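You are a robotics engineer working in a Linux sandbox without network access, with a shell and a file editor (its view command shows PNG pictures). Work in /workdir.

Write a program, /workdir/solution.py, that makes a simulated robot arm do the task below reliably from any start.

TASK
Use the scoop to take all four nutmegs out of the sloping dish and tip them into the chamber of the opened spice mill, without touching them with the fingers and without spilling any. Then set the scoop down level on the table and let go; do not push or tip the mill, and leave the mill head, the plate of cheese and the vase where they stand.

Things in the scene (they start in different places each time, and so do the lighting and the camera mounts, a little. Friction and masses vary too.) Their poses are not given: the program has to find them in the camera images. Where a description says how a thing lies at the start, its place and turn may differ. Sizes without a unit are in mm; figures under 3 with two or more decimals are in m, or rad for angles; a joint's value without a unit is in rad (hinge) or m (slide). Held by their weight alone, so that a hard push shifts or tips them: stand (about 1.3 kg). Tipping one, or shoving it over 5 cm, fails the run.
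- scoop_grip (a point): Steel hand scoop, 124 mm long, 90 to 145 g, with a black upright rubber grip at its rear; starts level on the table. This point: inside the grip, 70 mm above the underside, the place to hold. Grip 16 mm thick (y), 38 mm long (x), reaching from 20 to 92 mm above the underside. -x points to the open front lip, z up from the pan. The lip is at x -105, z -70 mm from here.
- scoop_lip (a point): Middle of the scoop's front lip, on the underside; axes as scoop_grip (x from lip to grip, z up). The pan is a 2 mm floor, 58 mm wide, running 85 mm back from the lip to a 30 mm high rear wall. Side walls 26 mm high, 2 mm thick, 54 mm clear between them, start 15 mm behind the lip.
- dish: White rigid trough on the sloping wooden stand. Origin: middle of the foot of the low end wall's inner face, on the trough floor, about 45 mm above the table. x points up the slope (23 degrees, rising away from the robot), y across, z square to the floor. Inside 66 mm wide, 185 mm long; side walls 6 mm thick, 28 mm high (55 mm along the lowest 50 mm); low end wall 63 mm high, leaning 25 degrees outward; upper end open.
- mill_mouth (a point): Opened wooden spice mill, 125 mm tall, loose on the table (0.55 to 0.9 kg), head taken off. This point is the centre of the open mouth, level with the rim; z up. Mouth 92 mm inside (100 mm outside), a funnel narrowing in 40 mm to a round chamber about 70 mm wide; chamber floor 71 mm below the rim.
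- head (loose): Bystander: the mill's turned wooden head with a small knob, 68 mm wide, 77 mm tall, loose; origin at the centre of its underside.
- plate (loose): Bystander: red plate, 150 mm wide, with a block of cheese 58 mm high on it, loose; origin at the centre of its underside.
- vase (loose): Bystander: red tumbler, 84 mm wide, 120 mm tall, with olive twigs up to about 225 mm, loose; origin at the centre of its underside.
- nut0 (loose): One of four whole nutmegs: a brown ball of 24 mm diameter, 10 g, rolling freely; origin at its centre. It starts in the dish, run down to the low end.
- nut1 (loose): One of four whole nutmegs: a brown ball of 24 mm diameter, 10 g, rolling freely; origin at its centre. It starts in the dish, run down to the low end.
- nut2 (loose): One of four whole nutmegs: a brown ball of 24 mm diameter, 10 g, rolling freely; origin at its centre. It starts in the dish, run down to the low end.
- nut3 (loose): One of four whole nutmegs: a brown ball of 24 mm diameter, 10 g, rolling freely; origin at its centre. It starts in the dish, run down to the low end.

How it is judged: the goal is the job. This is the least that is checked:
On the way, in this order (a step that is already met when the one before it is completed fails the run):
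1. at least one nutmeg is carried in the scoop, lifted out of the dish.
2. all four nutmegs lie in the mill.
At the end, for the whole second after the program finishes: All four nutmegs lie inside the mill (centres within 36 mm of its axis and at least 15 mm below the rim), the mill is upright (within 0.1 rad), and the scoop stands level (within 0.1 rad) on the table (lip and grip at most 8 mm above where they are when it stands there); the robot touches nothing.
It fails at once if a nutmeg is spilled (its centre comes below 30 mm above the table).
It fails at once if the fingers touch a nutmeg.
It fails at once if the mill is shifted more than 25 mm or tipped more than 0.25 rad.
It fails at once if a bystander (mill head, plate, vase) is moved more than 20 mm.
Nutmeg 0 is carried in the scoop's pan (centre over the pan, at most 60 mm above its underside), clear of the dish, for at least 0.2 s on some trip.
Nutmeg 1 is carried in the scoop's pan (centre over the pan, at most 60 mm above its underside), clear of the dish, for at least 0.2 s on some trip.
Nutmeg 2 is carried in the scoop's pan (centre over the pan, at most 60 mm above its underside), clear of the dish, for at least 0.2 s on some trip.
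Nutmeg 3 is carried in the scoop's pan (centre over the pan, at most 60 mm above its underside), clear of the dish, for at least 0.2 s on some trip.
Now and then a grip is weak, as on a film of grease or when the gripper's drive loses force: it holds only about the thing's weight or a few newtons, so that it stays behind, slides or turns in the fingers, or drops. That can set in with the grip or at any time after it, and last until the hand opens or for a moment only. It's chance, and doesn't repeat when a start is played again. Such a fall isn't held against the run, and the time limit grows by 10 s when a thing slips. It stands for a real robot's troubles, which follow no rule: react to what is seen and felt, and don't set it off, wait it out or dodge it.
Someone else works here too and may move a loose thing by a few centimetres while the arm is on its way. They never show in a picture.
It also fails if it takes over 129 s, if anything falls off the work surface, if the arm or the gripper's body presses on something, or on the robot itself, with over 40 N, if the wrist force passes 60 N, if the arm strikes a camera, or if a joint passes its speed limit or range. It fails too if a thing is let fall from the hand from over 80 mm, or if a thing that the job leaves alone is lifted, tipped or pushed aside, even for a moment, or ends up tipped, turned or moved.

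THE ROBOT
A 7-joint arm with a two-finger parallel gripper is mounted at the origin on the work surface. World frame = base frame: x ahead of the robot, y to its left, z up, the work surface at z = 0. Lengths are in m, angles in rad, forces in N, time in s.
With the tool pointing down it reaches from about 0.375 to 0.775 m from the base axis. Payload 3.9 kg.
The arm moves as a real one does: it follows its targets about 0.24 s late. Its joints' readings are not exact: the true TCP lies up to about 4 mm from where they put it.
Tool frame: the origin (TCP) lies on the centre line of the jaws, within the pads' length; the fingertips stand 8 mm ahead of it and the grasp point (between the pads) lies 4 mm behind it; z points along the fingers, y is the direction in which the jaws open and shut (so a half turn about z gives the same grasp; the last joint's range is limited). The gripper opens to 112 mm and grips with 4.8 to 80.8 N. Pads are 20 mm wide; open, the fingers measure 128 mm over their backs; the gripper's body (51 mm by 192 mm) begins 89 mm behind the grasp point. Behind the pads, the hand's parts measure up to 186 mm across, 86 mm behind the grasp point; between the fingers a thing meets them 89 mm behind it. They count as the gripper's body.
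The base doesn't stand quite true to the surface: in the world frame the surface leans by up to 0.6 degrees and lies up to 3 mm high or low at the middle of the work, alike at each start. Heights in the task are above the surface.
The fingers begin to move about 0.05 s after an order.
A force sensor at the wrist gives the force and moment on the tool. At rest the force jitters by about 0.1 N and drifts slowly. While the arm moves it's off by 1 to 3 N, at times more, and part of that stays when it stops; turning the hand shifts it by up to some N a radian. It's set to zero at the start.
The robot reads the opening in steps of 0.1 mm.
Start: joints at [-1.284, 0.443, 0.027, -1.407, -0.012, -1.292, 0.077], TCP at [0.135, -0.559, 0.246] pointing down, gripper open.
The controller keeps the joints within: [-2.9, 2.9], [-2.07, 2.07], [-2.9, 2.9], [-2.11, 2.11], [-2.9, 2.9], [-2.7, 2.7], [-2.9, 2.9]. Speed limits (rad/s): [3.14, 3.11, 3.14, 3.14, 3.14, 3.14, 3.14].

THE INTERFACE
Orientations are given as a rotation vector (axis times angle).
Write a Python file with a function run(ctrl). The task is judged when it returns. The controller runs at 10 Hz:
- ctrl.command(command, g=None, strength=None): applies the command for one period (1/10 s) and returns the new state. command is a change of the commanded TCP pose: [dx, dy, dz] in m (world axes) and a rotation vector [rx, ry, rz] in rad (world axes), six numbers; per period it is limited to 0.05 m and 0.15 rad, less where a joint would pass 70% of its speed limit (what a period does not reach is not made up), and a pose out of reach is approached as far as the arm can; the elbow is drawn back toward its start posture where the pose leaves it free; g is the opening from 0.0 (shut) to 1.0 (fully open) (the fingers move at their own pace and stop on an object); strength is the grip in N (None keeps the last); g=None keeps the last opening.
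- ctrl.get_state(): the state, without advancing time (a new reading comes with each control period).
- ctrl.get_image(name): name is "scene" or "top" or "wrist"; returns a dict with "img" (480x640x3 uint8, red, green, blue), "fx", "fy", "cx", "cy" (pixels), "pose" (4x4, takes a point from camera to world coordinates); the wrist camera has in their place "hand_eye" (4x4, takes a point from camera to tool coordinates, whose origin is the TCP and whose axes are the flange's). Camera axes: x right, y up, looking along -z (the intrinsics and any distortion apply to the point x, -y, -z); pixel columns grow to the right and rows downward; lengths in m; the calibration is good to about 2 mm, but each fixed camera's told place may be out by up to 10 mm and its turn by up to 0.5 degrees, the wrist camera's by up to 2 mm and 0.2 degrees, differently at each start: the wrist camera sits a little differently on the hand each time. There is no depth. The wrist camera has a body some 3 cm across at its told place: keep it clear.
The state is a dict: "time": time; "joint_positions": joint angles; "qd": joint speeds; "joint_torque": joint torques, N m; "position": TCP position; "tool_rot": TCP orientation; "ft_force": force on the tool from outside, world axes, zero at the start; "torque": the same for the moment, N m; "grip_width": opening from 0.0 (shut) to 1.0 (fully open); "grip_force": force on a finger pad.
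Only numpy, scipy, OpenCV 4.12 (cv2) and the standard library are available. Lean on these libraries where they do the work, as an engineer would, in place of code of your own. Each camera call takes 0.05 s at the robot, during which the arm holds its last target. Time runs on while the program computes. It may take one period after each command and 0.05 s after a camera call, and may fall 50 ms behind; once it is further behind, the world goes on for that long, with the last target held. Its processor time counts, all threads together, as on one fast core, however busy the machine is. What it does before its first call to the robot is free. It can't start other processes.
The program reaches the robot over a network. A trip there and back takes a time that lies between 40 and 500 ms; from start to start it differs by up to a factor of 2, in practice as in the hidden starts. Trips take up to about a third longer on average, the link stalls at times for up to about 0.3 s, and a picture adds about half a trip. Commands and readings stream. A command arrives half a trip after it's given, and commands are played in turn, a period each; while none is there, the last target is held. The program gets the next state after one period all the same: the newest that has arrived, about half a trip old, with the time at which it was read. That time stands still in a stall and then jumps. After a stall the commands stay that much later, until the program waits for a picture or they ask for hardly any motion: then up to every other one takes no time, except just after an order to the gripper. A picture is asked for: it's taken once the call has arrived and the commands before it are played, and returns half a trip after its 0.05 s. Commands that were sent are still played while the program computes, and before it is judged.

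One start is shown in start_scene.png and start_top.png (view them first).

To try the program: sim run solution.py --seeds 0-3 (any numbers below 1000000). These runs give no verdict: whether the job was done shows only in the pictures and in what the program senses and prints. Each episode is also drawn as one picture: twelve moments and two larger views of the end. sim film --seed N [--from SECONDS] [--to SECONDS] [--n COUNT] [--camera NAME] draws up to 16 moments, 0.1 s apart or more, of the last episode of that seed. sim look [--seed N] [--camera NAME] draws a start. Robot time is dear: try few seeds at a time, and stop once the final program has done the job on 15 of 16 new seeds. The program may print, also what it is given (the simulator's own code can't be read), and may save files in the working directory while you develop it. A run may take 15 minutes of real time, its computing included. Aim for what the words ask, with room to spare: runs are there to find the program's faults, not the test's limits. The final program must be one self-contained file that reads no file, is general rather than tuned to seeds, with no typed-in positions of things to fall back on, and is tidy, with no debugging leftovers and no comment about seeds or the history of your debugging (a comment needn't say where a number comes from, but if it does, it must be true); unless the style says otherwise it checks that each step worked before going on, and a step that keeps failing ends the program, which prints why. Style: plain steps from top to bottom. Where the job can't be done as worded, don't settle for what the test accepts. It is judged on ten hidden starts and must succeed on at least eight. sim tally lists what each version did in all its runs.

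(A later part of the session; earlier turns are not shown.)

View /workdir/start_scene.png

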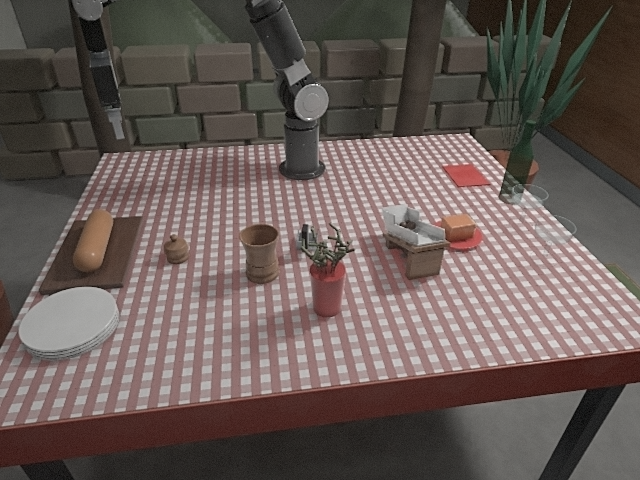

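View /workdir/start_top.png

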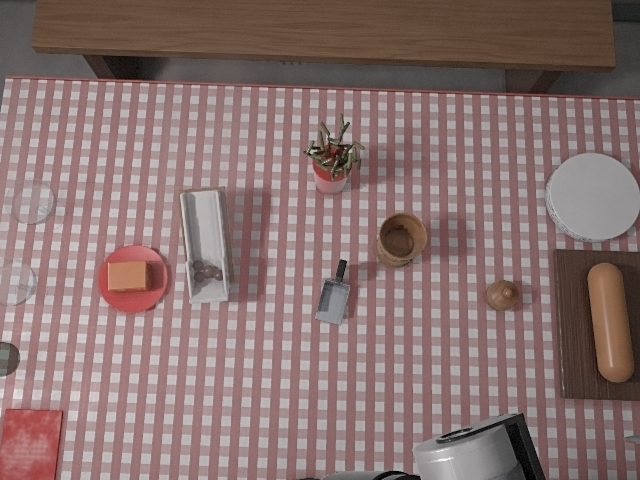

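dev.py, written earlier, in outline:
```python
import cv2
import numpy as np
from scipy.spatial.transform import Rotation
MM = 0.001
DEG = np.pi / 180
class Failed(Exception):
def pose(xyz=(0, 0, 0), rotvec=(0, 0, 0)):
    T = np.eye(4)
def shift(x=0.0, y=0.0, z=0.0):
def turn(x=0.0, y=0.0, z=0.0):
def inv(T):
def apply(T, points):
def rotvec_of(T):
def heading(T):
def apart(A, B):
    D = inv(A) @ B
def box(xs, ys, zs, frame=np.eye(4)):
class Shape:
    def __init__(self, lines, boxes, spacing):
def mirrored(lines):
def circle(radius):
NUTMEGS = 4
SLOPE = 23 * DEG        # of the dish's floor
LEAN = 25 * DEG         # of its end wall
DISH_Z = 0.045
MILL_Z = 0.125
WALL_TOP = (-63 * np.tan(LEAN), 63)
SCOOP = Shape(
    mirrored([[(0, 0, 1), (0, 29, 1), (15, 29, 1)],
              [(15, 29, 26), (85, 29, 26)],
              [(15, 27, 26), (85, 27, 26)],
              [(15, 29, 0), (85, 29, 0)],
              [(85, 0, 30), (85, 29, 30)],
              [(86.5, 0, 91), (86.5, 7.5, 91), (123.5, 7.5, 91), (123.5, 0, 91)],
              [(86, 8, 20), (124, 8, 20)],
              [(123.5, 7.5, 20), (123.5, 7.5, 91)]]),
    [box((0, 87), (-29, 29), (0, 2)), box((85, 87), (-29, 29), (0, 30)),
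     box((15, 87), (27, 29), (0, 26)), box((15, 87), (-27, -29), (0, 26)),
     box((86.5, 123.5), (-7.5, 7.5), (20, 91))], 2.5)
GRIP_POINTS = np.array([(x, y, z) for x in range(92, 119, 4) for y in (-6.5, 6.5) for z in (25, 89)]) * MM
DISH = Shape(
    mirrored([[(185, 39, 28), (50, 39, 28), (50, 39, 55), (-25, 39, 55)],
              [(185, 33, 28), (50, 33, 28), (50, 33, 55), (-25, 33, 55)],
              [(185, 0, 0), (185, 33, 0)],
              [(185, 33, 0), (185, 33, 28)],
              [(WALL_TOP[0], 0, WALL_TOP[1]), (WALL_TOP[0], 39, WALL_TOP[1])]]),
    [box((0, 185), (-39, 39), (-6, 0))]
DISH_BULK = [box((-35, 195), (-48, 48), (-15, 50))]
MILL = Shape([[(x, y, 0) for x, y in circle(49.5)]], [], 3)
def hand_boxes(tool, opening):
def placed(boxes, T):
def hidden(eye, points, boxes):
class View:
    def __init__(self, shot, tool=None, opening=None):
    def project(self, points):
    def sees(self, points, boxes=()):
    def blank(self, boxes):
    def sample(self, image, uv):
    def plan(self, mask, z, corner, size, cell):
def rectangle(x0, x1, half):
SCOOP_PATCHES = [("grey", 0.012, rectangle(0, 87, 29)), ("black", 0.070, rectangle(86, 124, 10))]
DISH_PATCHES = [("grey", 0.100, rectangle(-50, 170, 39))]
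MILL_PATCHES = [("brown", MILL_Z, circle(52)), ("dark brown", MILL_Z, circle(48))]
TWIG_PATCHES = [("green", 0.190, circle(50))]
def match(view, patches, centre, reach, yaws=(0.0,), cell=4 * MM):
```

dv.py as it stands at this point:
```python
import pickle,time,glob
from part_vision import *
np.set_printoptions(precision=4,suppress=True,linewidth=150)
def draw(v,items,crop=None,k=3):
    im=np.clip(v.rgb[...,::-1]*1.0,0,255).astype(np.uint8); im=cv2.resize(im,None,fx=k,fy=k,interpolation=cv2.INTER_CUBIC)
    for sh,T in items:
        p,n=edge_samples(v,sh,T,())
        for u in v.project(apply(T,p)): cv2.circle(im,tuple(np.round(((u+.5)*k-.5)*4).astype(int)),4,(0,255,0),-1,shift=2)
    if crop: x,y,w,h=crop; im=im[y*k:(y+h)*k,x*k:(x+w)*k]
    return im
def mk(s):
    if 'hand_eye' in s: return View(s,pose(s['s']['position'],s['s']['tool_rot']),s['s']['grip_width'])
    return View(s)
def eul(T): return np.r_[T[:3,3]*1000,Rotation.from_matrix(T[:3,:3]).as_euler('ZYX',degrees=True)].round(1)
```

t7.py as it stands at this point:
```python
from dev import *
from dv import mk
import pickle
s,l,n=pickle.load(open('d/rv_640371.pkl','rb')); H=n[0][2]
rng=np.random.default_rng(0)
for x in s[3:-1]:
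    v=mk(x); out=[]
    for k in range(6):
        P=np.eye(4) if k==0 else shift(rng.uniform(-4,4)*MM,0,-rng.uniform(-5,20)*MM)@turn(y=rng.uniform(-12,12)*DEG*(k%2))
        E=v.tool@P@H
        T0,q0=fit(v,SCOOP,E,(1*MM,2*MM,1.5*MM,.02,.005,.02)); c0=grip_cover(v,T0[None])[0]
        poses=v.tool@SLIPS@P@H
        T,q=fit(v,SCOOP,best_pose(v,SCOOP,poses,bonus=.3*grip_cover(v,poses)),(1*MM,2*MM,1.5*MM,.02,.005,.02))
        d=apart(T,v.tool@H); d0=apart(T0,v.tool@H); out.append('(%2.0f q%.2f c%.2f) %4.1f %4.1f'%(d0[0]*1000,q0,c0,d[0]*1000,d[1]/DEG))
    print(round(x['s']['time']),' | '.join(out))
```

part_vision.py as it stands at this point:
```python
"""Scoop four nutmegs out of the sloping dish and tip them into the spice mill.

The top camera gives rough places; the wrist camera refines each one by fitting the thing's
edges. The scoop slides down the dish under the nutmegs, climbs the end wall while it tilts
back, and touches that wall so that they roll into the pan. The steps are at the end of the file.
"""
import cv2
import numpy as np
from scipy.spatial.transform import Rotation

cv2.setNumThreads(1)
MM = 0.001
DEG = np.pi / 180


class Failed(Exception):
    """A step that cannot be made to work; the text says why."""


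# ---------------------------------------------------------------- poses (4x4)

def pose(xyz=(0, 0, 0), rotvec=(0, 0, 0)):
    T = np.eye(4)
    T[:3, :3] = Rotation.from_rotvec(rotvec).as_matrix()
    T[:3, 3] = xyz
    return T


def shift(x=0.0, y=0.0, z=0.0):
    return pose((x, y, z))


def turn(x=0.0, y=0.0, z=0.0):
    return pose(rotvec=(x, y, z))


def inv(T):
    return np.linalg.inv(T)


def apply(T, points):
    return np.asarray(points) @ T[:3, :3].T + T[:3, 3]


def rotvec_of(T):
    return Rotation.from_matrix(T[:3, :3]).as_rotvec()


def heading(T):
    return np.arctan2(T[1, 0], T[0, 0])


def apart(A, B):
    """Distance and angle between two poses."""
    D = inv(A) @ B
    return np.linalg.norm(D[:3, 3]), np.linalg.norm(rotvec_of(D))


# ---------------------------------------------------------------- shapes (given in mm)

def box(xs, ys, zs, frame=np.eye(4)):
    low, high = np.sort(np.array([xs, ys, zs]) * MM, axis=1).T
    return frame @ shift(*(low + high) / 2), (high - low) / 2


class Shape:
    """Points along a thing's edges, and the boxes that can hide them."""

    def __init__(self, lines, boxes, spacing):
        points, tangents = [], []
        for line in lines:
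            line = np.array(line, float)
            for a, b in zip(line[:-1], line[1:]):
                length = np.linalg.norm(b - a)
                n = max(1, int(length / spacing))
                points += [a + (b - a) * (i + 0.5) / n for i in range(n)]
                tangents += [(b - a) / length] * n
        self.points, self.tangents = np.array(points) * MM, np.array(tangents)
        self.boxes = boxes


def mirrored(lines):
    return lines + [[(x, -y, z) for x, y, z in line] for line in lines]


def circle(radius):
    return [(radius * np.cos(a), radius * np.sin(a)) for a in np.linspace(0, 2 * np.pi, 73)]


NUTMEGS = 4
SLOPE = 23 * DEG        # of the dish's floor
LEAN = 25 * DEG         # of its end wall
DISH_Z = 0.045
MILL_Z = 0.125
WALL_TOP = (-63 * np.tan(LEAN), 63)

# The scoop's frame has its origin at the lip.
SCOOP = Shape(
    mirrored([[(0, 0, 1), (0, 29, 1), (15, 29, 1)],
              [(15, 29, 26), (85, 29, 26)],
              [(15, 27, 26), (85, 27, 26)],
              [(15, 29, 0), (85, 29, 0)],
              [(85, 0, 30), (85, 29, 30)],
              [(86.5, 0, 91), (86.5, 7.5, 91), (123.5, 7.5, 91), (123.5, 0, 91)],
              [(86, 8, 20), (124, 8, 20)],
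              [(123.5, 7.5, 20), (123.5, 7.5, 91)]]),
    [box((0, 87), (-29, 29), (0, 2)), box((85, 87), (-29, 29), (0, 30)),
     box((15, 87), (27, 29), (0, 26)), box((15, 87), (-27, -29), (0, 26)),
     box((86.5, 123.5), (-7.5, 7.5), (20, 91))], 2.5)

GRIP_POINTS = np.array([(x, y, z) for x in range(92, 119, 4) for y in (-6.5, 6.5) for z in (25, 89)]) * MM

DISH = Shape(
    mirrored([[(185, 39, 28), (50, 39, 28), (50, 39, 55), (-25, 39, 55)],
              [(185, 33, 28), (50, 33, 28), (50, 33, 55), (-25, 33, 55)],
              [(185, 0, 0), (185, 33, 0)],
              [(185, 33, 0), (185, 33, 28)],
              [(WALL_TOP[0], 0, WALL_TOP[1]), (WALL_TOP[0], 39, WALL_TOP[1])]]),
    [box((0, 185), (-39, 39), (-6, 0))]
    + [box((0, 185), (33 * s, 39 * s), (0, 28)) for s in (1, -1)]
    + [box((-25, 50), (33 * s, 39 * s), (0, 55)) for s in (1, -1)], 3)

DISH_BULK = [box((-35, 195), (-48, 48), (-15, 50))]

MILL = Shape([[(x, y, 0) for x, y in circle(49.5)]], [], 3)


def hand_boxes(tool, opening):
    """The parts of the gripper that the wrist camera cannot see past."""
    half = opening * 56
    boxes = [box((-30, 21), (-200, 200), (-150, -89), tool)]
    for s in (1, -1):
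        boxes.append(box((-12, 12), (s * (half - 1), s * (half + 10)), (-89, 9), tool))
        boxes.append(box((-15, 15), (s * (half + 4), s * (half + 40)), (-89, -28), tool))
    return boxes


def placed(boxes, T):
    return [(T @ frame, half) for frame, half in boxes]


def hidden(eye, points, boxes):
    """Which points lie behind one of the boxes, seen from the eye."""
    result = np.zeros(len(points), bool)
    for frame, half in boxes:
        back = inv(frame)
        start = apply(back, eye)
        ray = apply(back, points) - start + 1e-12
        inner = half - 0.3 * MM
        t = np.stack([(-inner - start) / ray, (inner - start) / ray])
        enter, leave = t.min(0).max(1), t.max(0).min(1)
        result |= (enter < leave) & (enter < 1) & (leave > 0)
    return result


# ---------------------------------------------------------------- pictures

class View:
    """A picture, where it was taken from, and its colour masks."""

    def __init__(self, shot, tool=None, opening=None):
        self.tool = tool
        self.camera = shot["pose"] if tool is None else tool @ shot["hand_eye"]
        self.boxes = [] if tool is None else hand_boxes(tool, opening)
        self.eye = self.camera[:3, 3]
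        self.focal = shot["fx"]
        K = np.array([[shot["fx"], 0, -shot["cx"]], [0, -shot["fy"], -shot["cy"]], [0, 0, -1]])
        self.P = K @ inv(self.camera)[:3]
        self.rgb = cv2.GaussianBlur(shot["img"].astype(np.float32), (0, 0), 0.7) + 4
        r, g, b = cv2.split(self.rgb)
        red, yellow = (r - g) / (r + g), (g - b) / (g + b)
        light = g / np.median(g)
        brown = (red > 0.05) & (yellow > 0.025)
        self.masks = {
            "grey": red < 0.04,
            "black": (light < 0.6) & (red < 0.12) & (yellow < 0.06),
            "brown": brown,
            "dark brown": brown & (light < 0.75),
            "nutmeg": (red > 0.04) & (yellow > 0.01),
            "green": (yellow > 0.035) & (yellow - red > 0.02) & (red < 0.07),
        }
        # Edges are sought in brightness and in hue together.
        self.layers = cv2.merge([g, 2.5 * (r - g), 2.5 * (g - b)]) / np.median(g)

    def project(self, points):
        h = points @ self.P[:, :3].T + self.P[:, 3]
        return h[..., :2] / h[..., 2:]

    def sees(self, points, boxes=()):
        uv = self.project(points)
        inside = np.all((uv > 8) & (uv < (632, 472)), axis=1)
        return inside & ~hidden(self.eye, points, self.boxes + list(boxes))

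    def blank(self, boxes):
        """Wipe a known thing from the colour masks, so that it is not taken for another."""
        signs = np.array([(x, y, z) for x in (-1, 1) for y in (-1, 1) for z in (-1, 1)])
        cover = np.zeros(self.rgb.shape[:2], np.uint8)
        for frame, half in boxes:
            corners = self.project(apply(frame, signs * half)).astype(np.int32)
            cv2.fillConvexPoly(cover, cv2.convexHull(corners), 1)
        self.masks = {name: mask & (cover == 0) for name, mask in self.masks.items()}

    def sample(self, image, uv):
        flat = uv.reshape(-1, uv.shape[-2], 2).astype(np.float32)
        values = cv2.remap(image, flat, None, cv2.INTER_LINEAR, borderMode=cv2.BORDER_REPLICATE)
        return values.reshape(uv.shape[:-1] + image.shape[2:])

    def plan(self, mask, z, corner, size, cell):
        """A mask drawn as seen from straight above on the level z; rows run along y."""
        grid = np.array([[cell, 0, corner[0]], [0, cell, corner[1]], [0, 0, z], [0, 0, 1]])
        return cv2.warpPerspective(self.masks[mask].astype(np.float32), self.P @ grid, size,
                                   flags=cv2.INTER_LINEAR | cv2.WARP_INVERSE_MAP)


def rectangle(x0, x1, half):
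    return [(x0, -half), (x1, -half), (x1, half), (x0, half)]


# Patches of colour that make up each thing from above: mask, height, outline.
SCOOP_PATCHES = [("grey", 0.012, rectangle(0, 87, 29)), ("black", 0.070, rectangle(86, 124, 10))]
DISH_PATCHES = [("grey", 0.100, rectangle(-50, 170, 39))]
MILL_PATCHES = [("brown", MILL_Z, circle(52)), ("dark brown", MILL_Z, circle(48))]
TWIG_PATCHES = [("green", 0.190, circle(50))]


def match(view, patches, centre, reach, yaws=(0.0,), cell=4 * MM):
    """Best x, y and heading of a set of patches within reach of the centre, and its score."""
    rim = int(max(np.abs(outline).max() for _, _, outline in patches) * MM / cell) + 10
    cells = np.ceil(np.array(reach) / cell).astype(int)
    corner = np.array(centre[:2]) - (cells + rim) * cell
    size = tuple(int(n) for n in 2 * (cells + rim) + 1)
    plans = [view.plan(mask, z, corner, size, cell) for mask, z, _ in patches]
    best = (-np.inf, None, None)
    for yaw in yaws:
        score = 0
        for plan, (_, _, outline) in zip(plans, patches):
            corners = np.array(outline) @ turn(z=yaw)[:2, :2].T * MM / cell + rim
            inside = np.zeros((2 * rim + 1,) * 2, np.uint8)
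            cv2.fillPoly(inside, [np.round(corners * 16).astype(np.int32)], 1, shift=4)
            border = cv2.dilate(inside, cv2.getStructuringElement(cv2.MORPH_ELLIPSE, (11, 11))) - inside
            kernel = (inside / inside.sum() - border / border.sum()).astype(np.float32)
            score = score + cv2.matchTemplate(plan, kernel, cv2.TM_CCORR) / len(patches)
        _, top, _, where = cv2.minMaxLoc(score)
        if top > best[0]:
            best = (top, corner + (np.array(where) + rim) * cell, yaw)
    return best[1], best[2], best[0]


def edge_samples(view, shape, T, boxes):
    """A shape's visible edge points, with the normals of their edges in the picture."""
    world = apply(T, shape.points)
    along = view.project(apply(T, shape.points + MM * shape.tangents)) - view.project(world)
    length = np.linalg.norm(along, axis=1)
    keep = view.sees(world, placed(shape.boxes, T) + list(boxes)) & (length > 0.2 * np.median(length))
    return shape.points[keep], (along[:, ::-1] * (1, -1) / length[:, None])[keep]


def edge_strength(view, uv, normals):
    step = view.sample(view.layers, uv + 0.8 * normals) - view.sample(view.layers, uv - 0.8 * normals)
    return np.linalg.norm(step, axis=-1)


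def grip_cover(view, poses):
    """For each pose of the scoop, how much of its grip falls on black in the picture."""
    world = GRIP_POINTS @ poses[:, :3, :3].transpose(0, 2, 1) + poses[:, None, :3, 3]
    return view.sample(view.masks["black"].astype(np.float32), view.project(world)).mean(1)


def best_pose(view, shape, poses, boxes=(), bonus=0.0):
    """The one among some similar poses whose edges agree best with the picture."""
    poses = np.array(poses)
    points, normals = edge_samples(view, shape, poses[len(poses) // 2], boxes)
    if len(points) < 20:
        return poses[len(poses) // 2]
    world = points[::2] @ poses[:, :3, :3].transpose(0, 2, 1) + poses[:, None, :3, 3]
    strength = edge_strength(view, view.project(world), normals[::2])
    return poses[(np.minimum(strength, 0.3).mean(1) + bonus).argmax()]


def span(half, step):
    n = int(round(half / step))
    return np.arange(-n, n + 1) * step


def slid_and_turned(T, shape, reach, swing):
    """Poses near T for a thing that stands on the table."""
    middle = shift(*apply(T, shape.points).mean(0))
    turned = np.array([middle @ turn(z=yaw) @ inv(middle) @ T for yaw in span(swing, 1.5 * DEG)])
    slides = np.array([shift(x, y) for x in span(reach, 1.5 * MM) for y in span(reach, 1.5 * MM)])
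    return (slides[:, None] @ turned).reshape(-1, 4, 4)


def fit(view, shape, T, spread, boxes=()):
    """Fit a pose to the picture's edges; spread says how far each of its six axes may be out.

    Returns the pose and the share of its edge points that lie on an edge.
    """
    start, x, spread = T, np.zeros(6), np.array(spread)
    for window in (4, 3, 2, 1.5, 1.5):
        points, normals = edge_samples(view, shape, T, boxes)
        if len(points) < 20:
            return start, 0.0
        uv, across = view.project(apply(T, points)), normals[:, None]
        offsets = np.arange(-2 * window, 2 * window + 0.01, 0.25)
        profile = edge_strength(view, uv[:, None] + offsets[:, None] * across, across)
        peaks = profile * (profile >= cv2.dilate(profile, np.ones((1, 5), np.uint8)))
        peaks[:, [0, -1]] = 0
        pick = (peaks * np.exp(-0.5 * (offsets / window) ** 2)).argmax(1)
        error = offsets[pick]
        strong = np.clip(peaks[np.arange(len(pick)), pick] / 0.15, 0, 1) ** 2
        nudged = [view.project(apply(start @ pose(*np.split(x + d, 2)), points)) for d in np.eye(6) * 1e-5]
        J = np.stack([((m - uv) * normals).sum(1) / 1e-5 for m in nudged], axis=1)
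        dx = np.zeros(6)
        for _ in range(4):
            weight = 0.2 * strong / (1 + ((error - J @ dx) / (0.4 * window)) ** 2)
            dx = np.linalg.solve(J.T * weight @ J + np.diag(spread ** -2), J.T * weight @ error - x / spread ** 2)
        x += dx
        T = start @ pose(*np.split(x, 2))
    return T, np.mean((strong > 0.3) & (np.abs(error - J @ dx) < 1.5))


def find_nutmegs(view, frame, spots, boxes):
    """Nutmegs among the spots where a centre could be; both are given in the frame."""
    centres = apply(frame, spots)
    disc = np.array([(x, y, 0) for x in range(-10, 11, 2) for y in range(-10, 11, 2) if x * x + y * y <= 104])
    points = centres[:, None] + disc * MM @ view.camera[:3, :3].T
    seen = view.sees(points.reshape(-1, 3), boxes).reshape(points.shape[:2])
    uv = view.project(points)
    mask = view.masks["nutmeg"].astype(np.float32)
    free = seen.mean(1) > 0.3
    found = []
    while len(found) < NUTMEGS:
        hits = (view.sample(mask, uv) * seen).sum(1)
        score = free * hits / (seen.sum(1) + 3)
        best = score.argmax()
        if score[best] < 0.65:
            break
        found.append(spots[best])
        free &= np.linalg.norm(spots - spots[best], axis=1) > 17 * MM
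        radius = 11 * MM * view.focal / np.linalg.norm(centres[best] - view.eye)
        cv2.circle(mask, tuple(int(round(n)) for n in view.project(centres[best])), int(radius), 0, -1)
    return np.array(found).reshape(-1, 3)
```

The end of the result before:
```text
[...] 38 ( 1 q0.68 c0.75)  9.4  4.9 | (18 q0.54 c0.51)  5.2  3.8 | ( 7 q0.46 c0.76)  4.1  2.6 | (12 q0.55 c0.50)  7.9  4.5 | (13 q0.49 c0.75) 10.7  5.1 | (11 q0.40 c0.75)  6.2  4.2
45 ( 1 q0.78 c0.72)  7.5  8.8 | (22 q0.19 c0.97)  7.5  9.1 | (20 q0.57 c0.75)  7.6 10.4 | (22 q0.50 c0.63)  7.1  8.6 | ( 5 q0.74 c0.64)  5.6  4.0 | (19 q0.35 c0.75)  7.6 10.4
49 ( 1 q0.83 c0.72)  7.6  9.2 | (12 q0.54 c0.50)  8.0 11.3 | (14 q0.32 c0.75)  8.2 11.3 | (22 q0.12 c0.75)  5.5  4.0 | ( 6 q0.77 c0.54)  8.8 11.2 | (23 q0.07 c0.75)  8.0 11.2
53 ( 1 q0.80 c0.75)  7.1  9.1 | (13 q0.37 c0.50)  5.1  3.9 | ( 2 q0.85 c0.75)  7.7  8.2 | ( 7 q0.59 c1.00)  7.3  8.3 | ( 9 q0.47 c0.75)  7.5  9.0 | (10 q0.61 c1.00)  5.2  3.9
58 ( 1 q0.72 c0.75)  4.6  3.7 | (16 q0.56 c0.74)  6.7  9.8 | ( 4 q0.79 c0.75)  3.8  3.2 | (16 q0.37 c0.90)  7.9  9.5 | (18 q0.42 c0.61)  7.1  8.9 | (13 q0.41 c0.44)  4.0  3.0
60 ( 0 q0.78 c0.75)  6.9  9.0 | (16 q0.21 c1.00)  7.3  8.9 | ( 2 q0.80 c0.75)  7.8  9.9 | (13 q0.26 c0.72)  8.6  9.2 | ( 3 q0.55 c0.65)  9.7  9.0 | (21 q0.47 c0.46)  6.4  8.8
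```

```bash
cd /workdir; cat > t10.py <<'E'
from dev import *
from dv import mk,draw
import pickle
s,l,n=pickle.load(open('d/rv_640371.pkl','rb')); H=n[0][2]; o=[]
for i in (4,10):
    v=mk(s[i]); T,q=fit(v,SCOOP,v.tool@H,(1*MM,2*MM,1.5*MM,.02,.005,.02)); k=8
    im=draw(v,[(SCOOP,T)],None,k)
    for u in v.project(apply(T,GRIP_POINTS)): cv2.circle(im,tuple(((u+.5)*k).astype(int)),3,(0,0,255),-1)
    m=cv2.resize(v.masks['black'].astype(np.uint8)*255,None,fx=k,fy=k,interpolation=cv2.INTER_NEAREST); im[cv2.Canny(m,50,100)>0]=(255,255,0)
    o.append(im[210*k:335*k,225*k:460*k])
cv2.imwrite('m.png',np.vstack(o))
E
python3 t10.py
```

View /workdir/m.png

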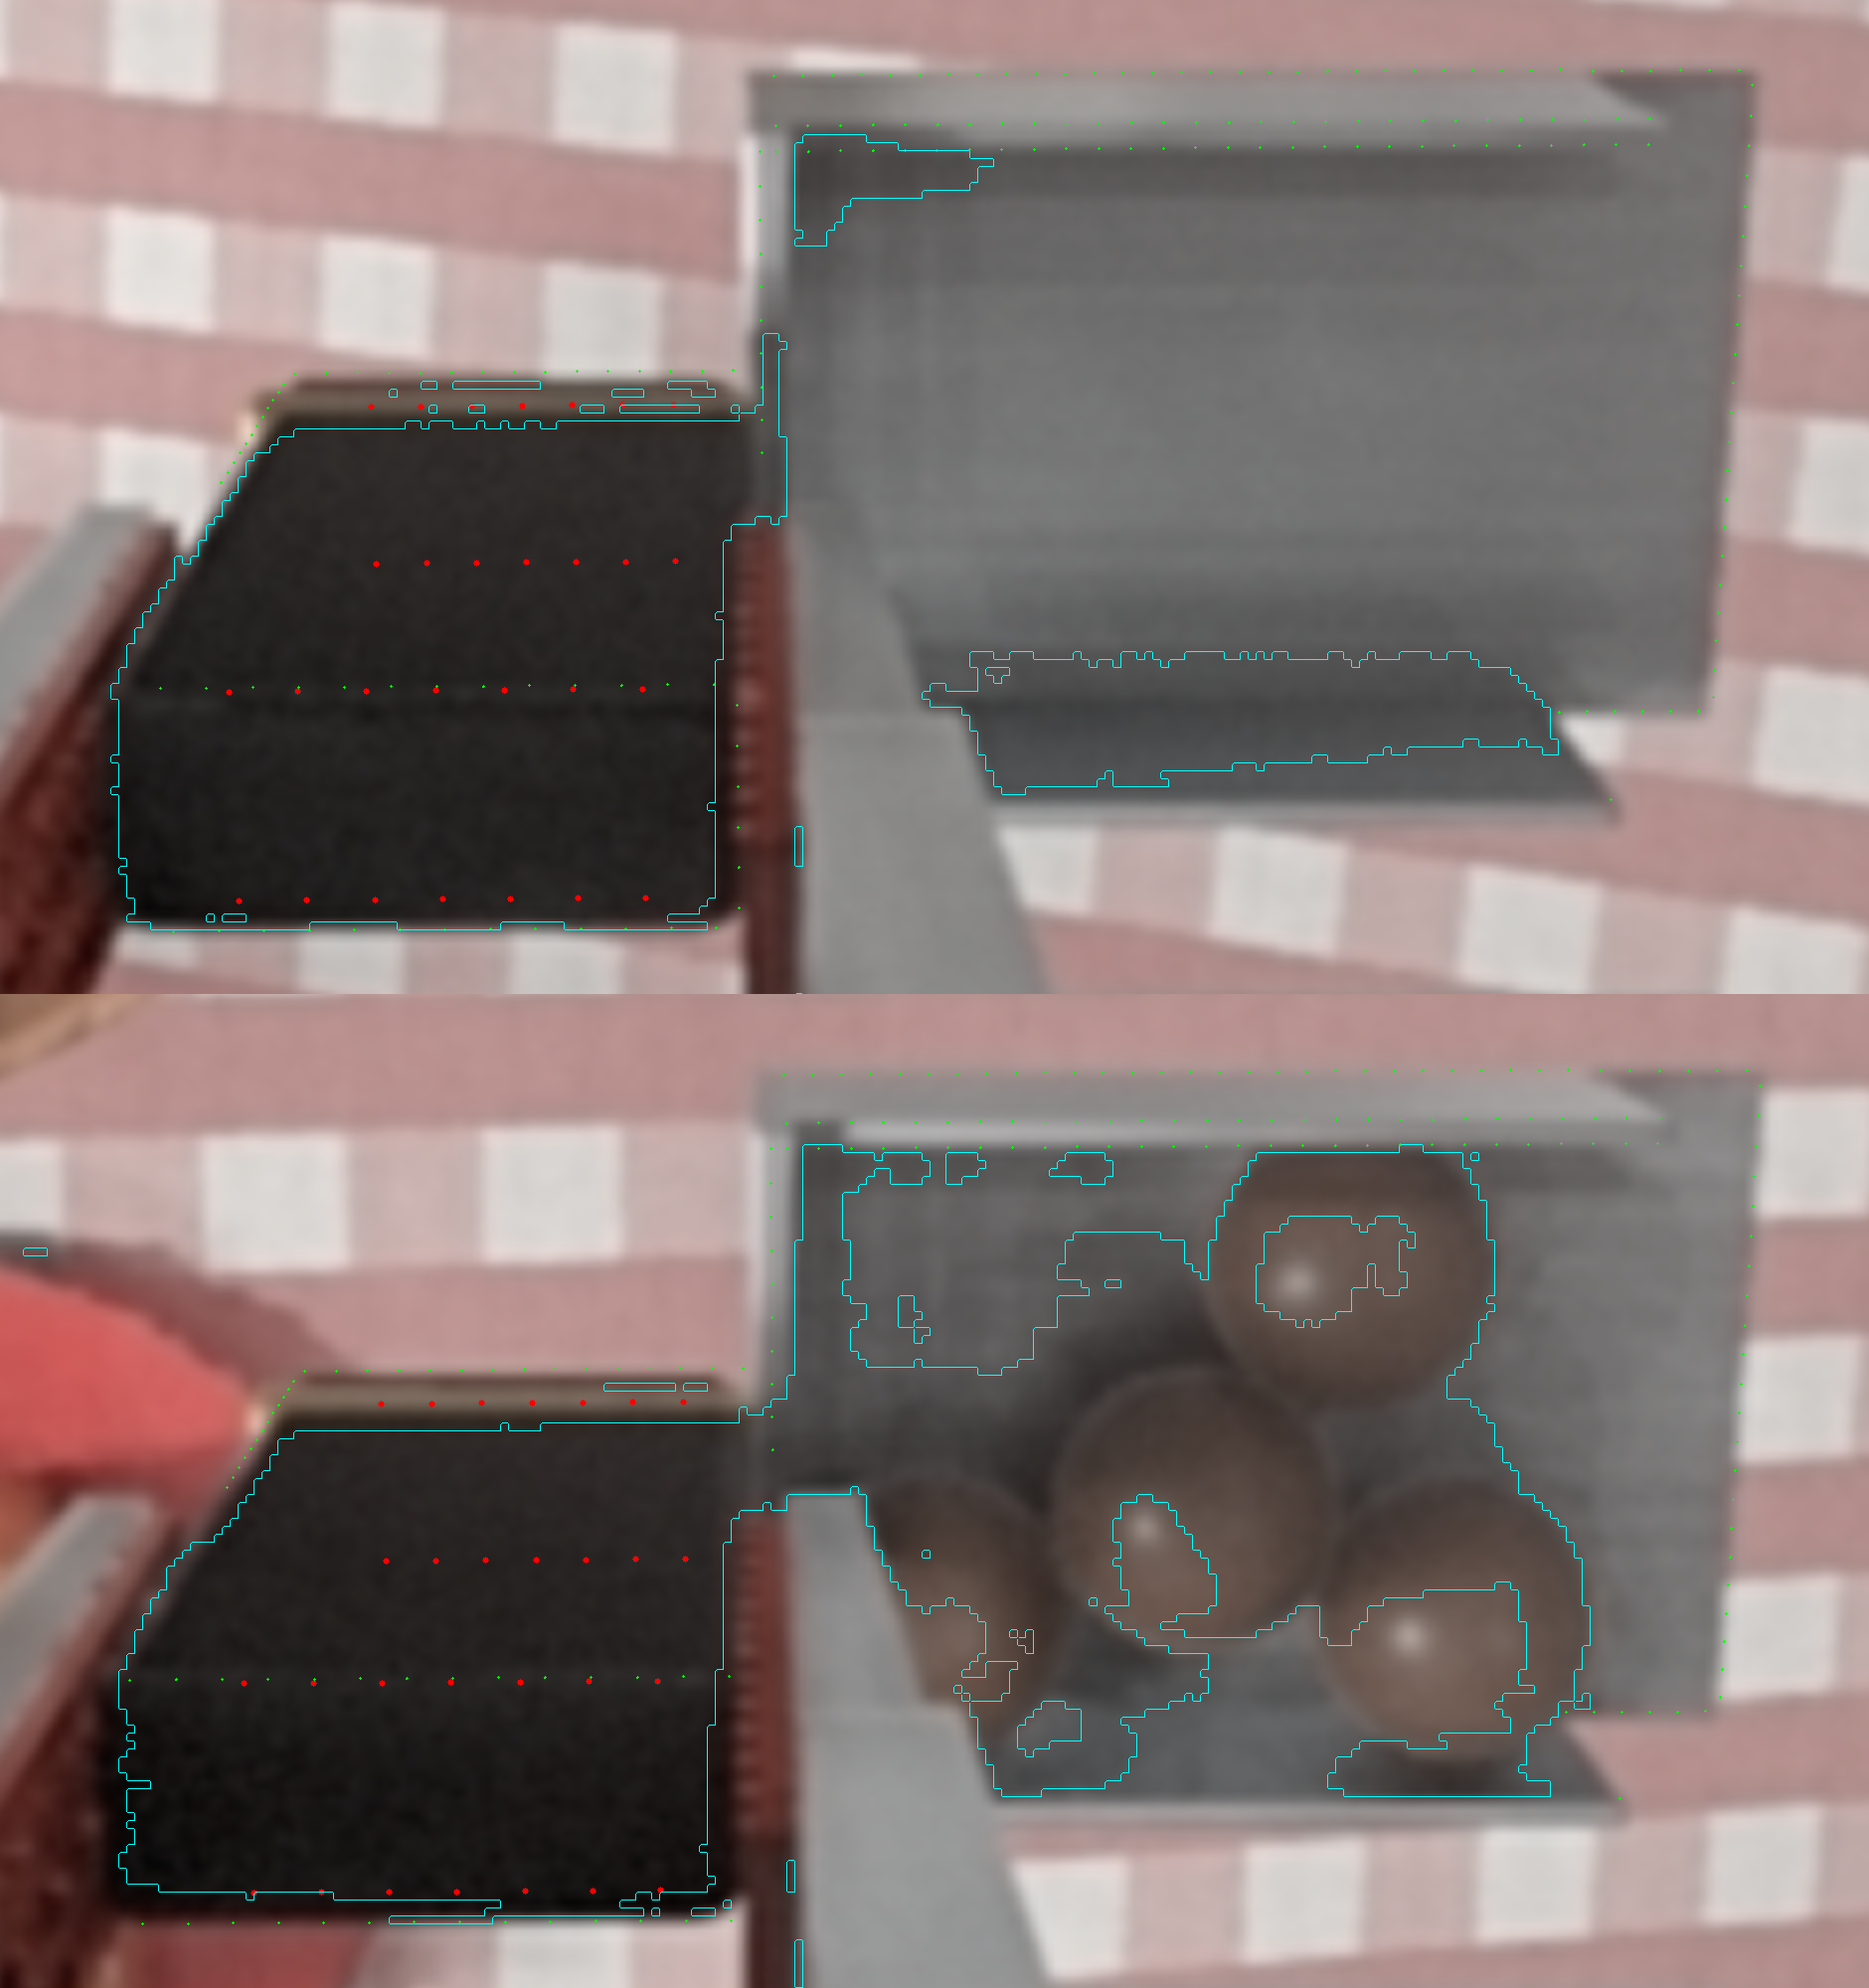

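```bash
cd /workdir; python3 - <<'E'
s=open('/workdir/part_vision.py').read()
s=s.replace('"black": (light < 0.6) & (red < 0.12) & (yellow < 0.06),','"black": (light < 0.3) | ((light < 0.6) & (red < 0.12) & (yellow < 0.06)),')
s=s.replace("for y in (-6.5, 6.5) for z in (25, 89)","for y in (-6.3, 6.3) for z in (34, 89)")
s=s.replace("s * (half + 40)), (-89, -28)","s * (half + 18)), (-89, -28)")
s=s.replace("[(86, 8, 20), (124, 8, 20)]","[(87, 7.5, 20), (123, 7.5, 20)]")
open('/workdir/part_vision.py','w').write(s)
E
sh mk.sh; python3 t7.py
```

```text
10 ( 1 q0.75 c1.00)  0.6  0.1 | ( 7 q0.44 c1.00)  1.5  0.3 | (16 q0.19 c0.75)  0.7  0.2 | (12 q0.47 c0.75)  1.6  0.4 | (15 q0.49 c0.75)  1.7  0.3 | (10 q0.43 c0.76)  1.3  0.3
13 ( 1 q0.81 c1.00)  0.8  0.1 | (17 q0.25 c0.75)  0.5  0.1 | ( 3 q0.85 c1.00)  1.8  0.2 | (12 q0.46 c0.75)  0.8  0.1 | ( 3 q0.84 c1.00)  0.6  0.1 | (15 q0.39 c0.53)  0.8  0.2
16 ( 1 q0.69 c1.00)  0.7  0.2 | ( 8 q0.29 c1.00)  1.6  0.4 | ( 7 q0.48 c1.00)  0.4  0.2 | (22 q0.48 c0.51)  1.6  0.4 | ( 9 q0.44 c0.75)  2.1  0.3 | ( 3 q0.65 c1.00)  1.0  0.3
29 ( 1 q0.72 c1.00)  2.0  0.6 | ( 6 q0.42 c0.76)  1.7  0.4 | (16 q0.31 c0.75)  1.1  0.6 | (23 q0.12 c0.75)  1.4  0.5 | ( 1 q0.71 c1.00)  2.6  0.4 | ( 8 q0.43 c1.00)  1.3  0.6
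35 ( 1 q0.68 c1.00)  2.1  0.6 | ( 8 q0.44 c1.00)  2.1  0.7 | ( 2 q0.70 c1.00)  1.9  0.6 | (19 q0.30 c0.75)  2.4  0.7 | (10 q0.44 c0.75)  1.7  0.7 | (19 q0.39 c0.75)  2.9  0.9
38 ( 1 q0.71 c1.00)  1.9  0.6 | (18 q0.46 c0.75)  3.1  0.9 | ( 7 q0.57 c1.00)  1.2  0.5 | (11 q0.59 c0.75)  1.7  0.7 | (13 q0.40 c0.75)  3.8  3.9 | (11 q0.33 c0.75)  2.4  0.7
45 ( 1 q0.80 c0.98)  2.1  0.6 | (22 q0.30 c1.00)  1.0  0.5 | (19 q0.57 c0.75)  1.1  0.4 | (23 q0.55 c0.94)  1.5  0.6 | ( 4 q0.80 c0.97)  1.3  0.6 | (19 q0.28 c0.75)  2.3  0.7
49 ( 1 q0.87 c1.00)  1.0  0.4 | (12 q0.48 c0.50)  2.3  0.8 | (14 q0.27 c0.75)  1.7  0.7 | (23 q0.14 c0.75)  0.9  0.4 | ( 5 q0.85 c1.00)  1.7  0.6 | (24 q0.07 c0.75)  1.0  0.4
53 ( 1 q0.87 c1.00)  0.9  0.4 | (13 q0.35 c0.50)  0.9  0.5 | ( 1 q0.87 c1.00)  1.4  0.5 | ( 7 q0.50 c1.00)  1.3  0.6 | ( 9 q0.55 c0.75)  1.2  0.4 | (10 q0.52 c1.00)  1.0  0.4
58 ( 1 q0.76 c1.00)  0.8  0.3 | (16 q0.46 c0.70)  0.6  0.3 | ( 4 q0.83 c0.98)  3.8  1.0 | (20 q0.16 c0.75)  1.6  0.5 | (18 q0.31 c0.71)  3.2  0.8 | (13 q0.37 c0.50)  1.1  0.3
60 ( 0 q0.76 c0.91)  0.9  0.9 | (17 q0.25 c1.00)  3.4  0.9 | ( 3 q0.81 c0.93)  1.1  0.2 | (12 q0.27 c0.75)  1.5  0.2 | ( 3 q0.65 c0.61)  2.6  0.8 | (21 q0.41 c0.59)  2.3  0.7
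```

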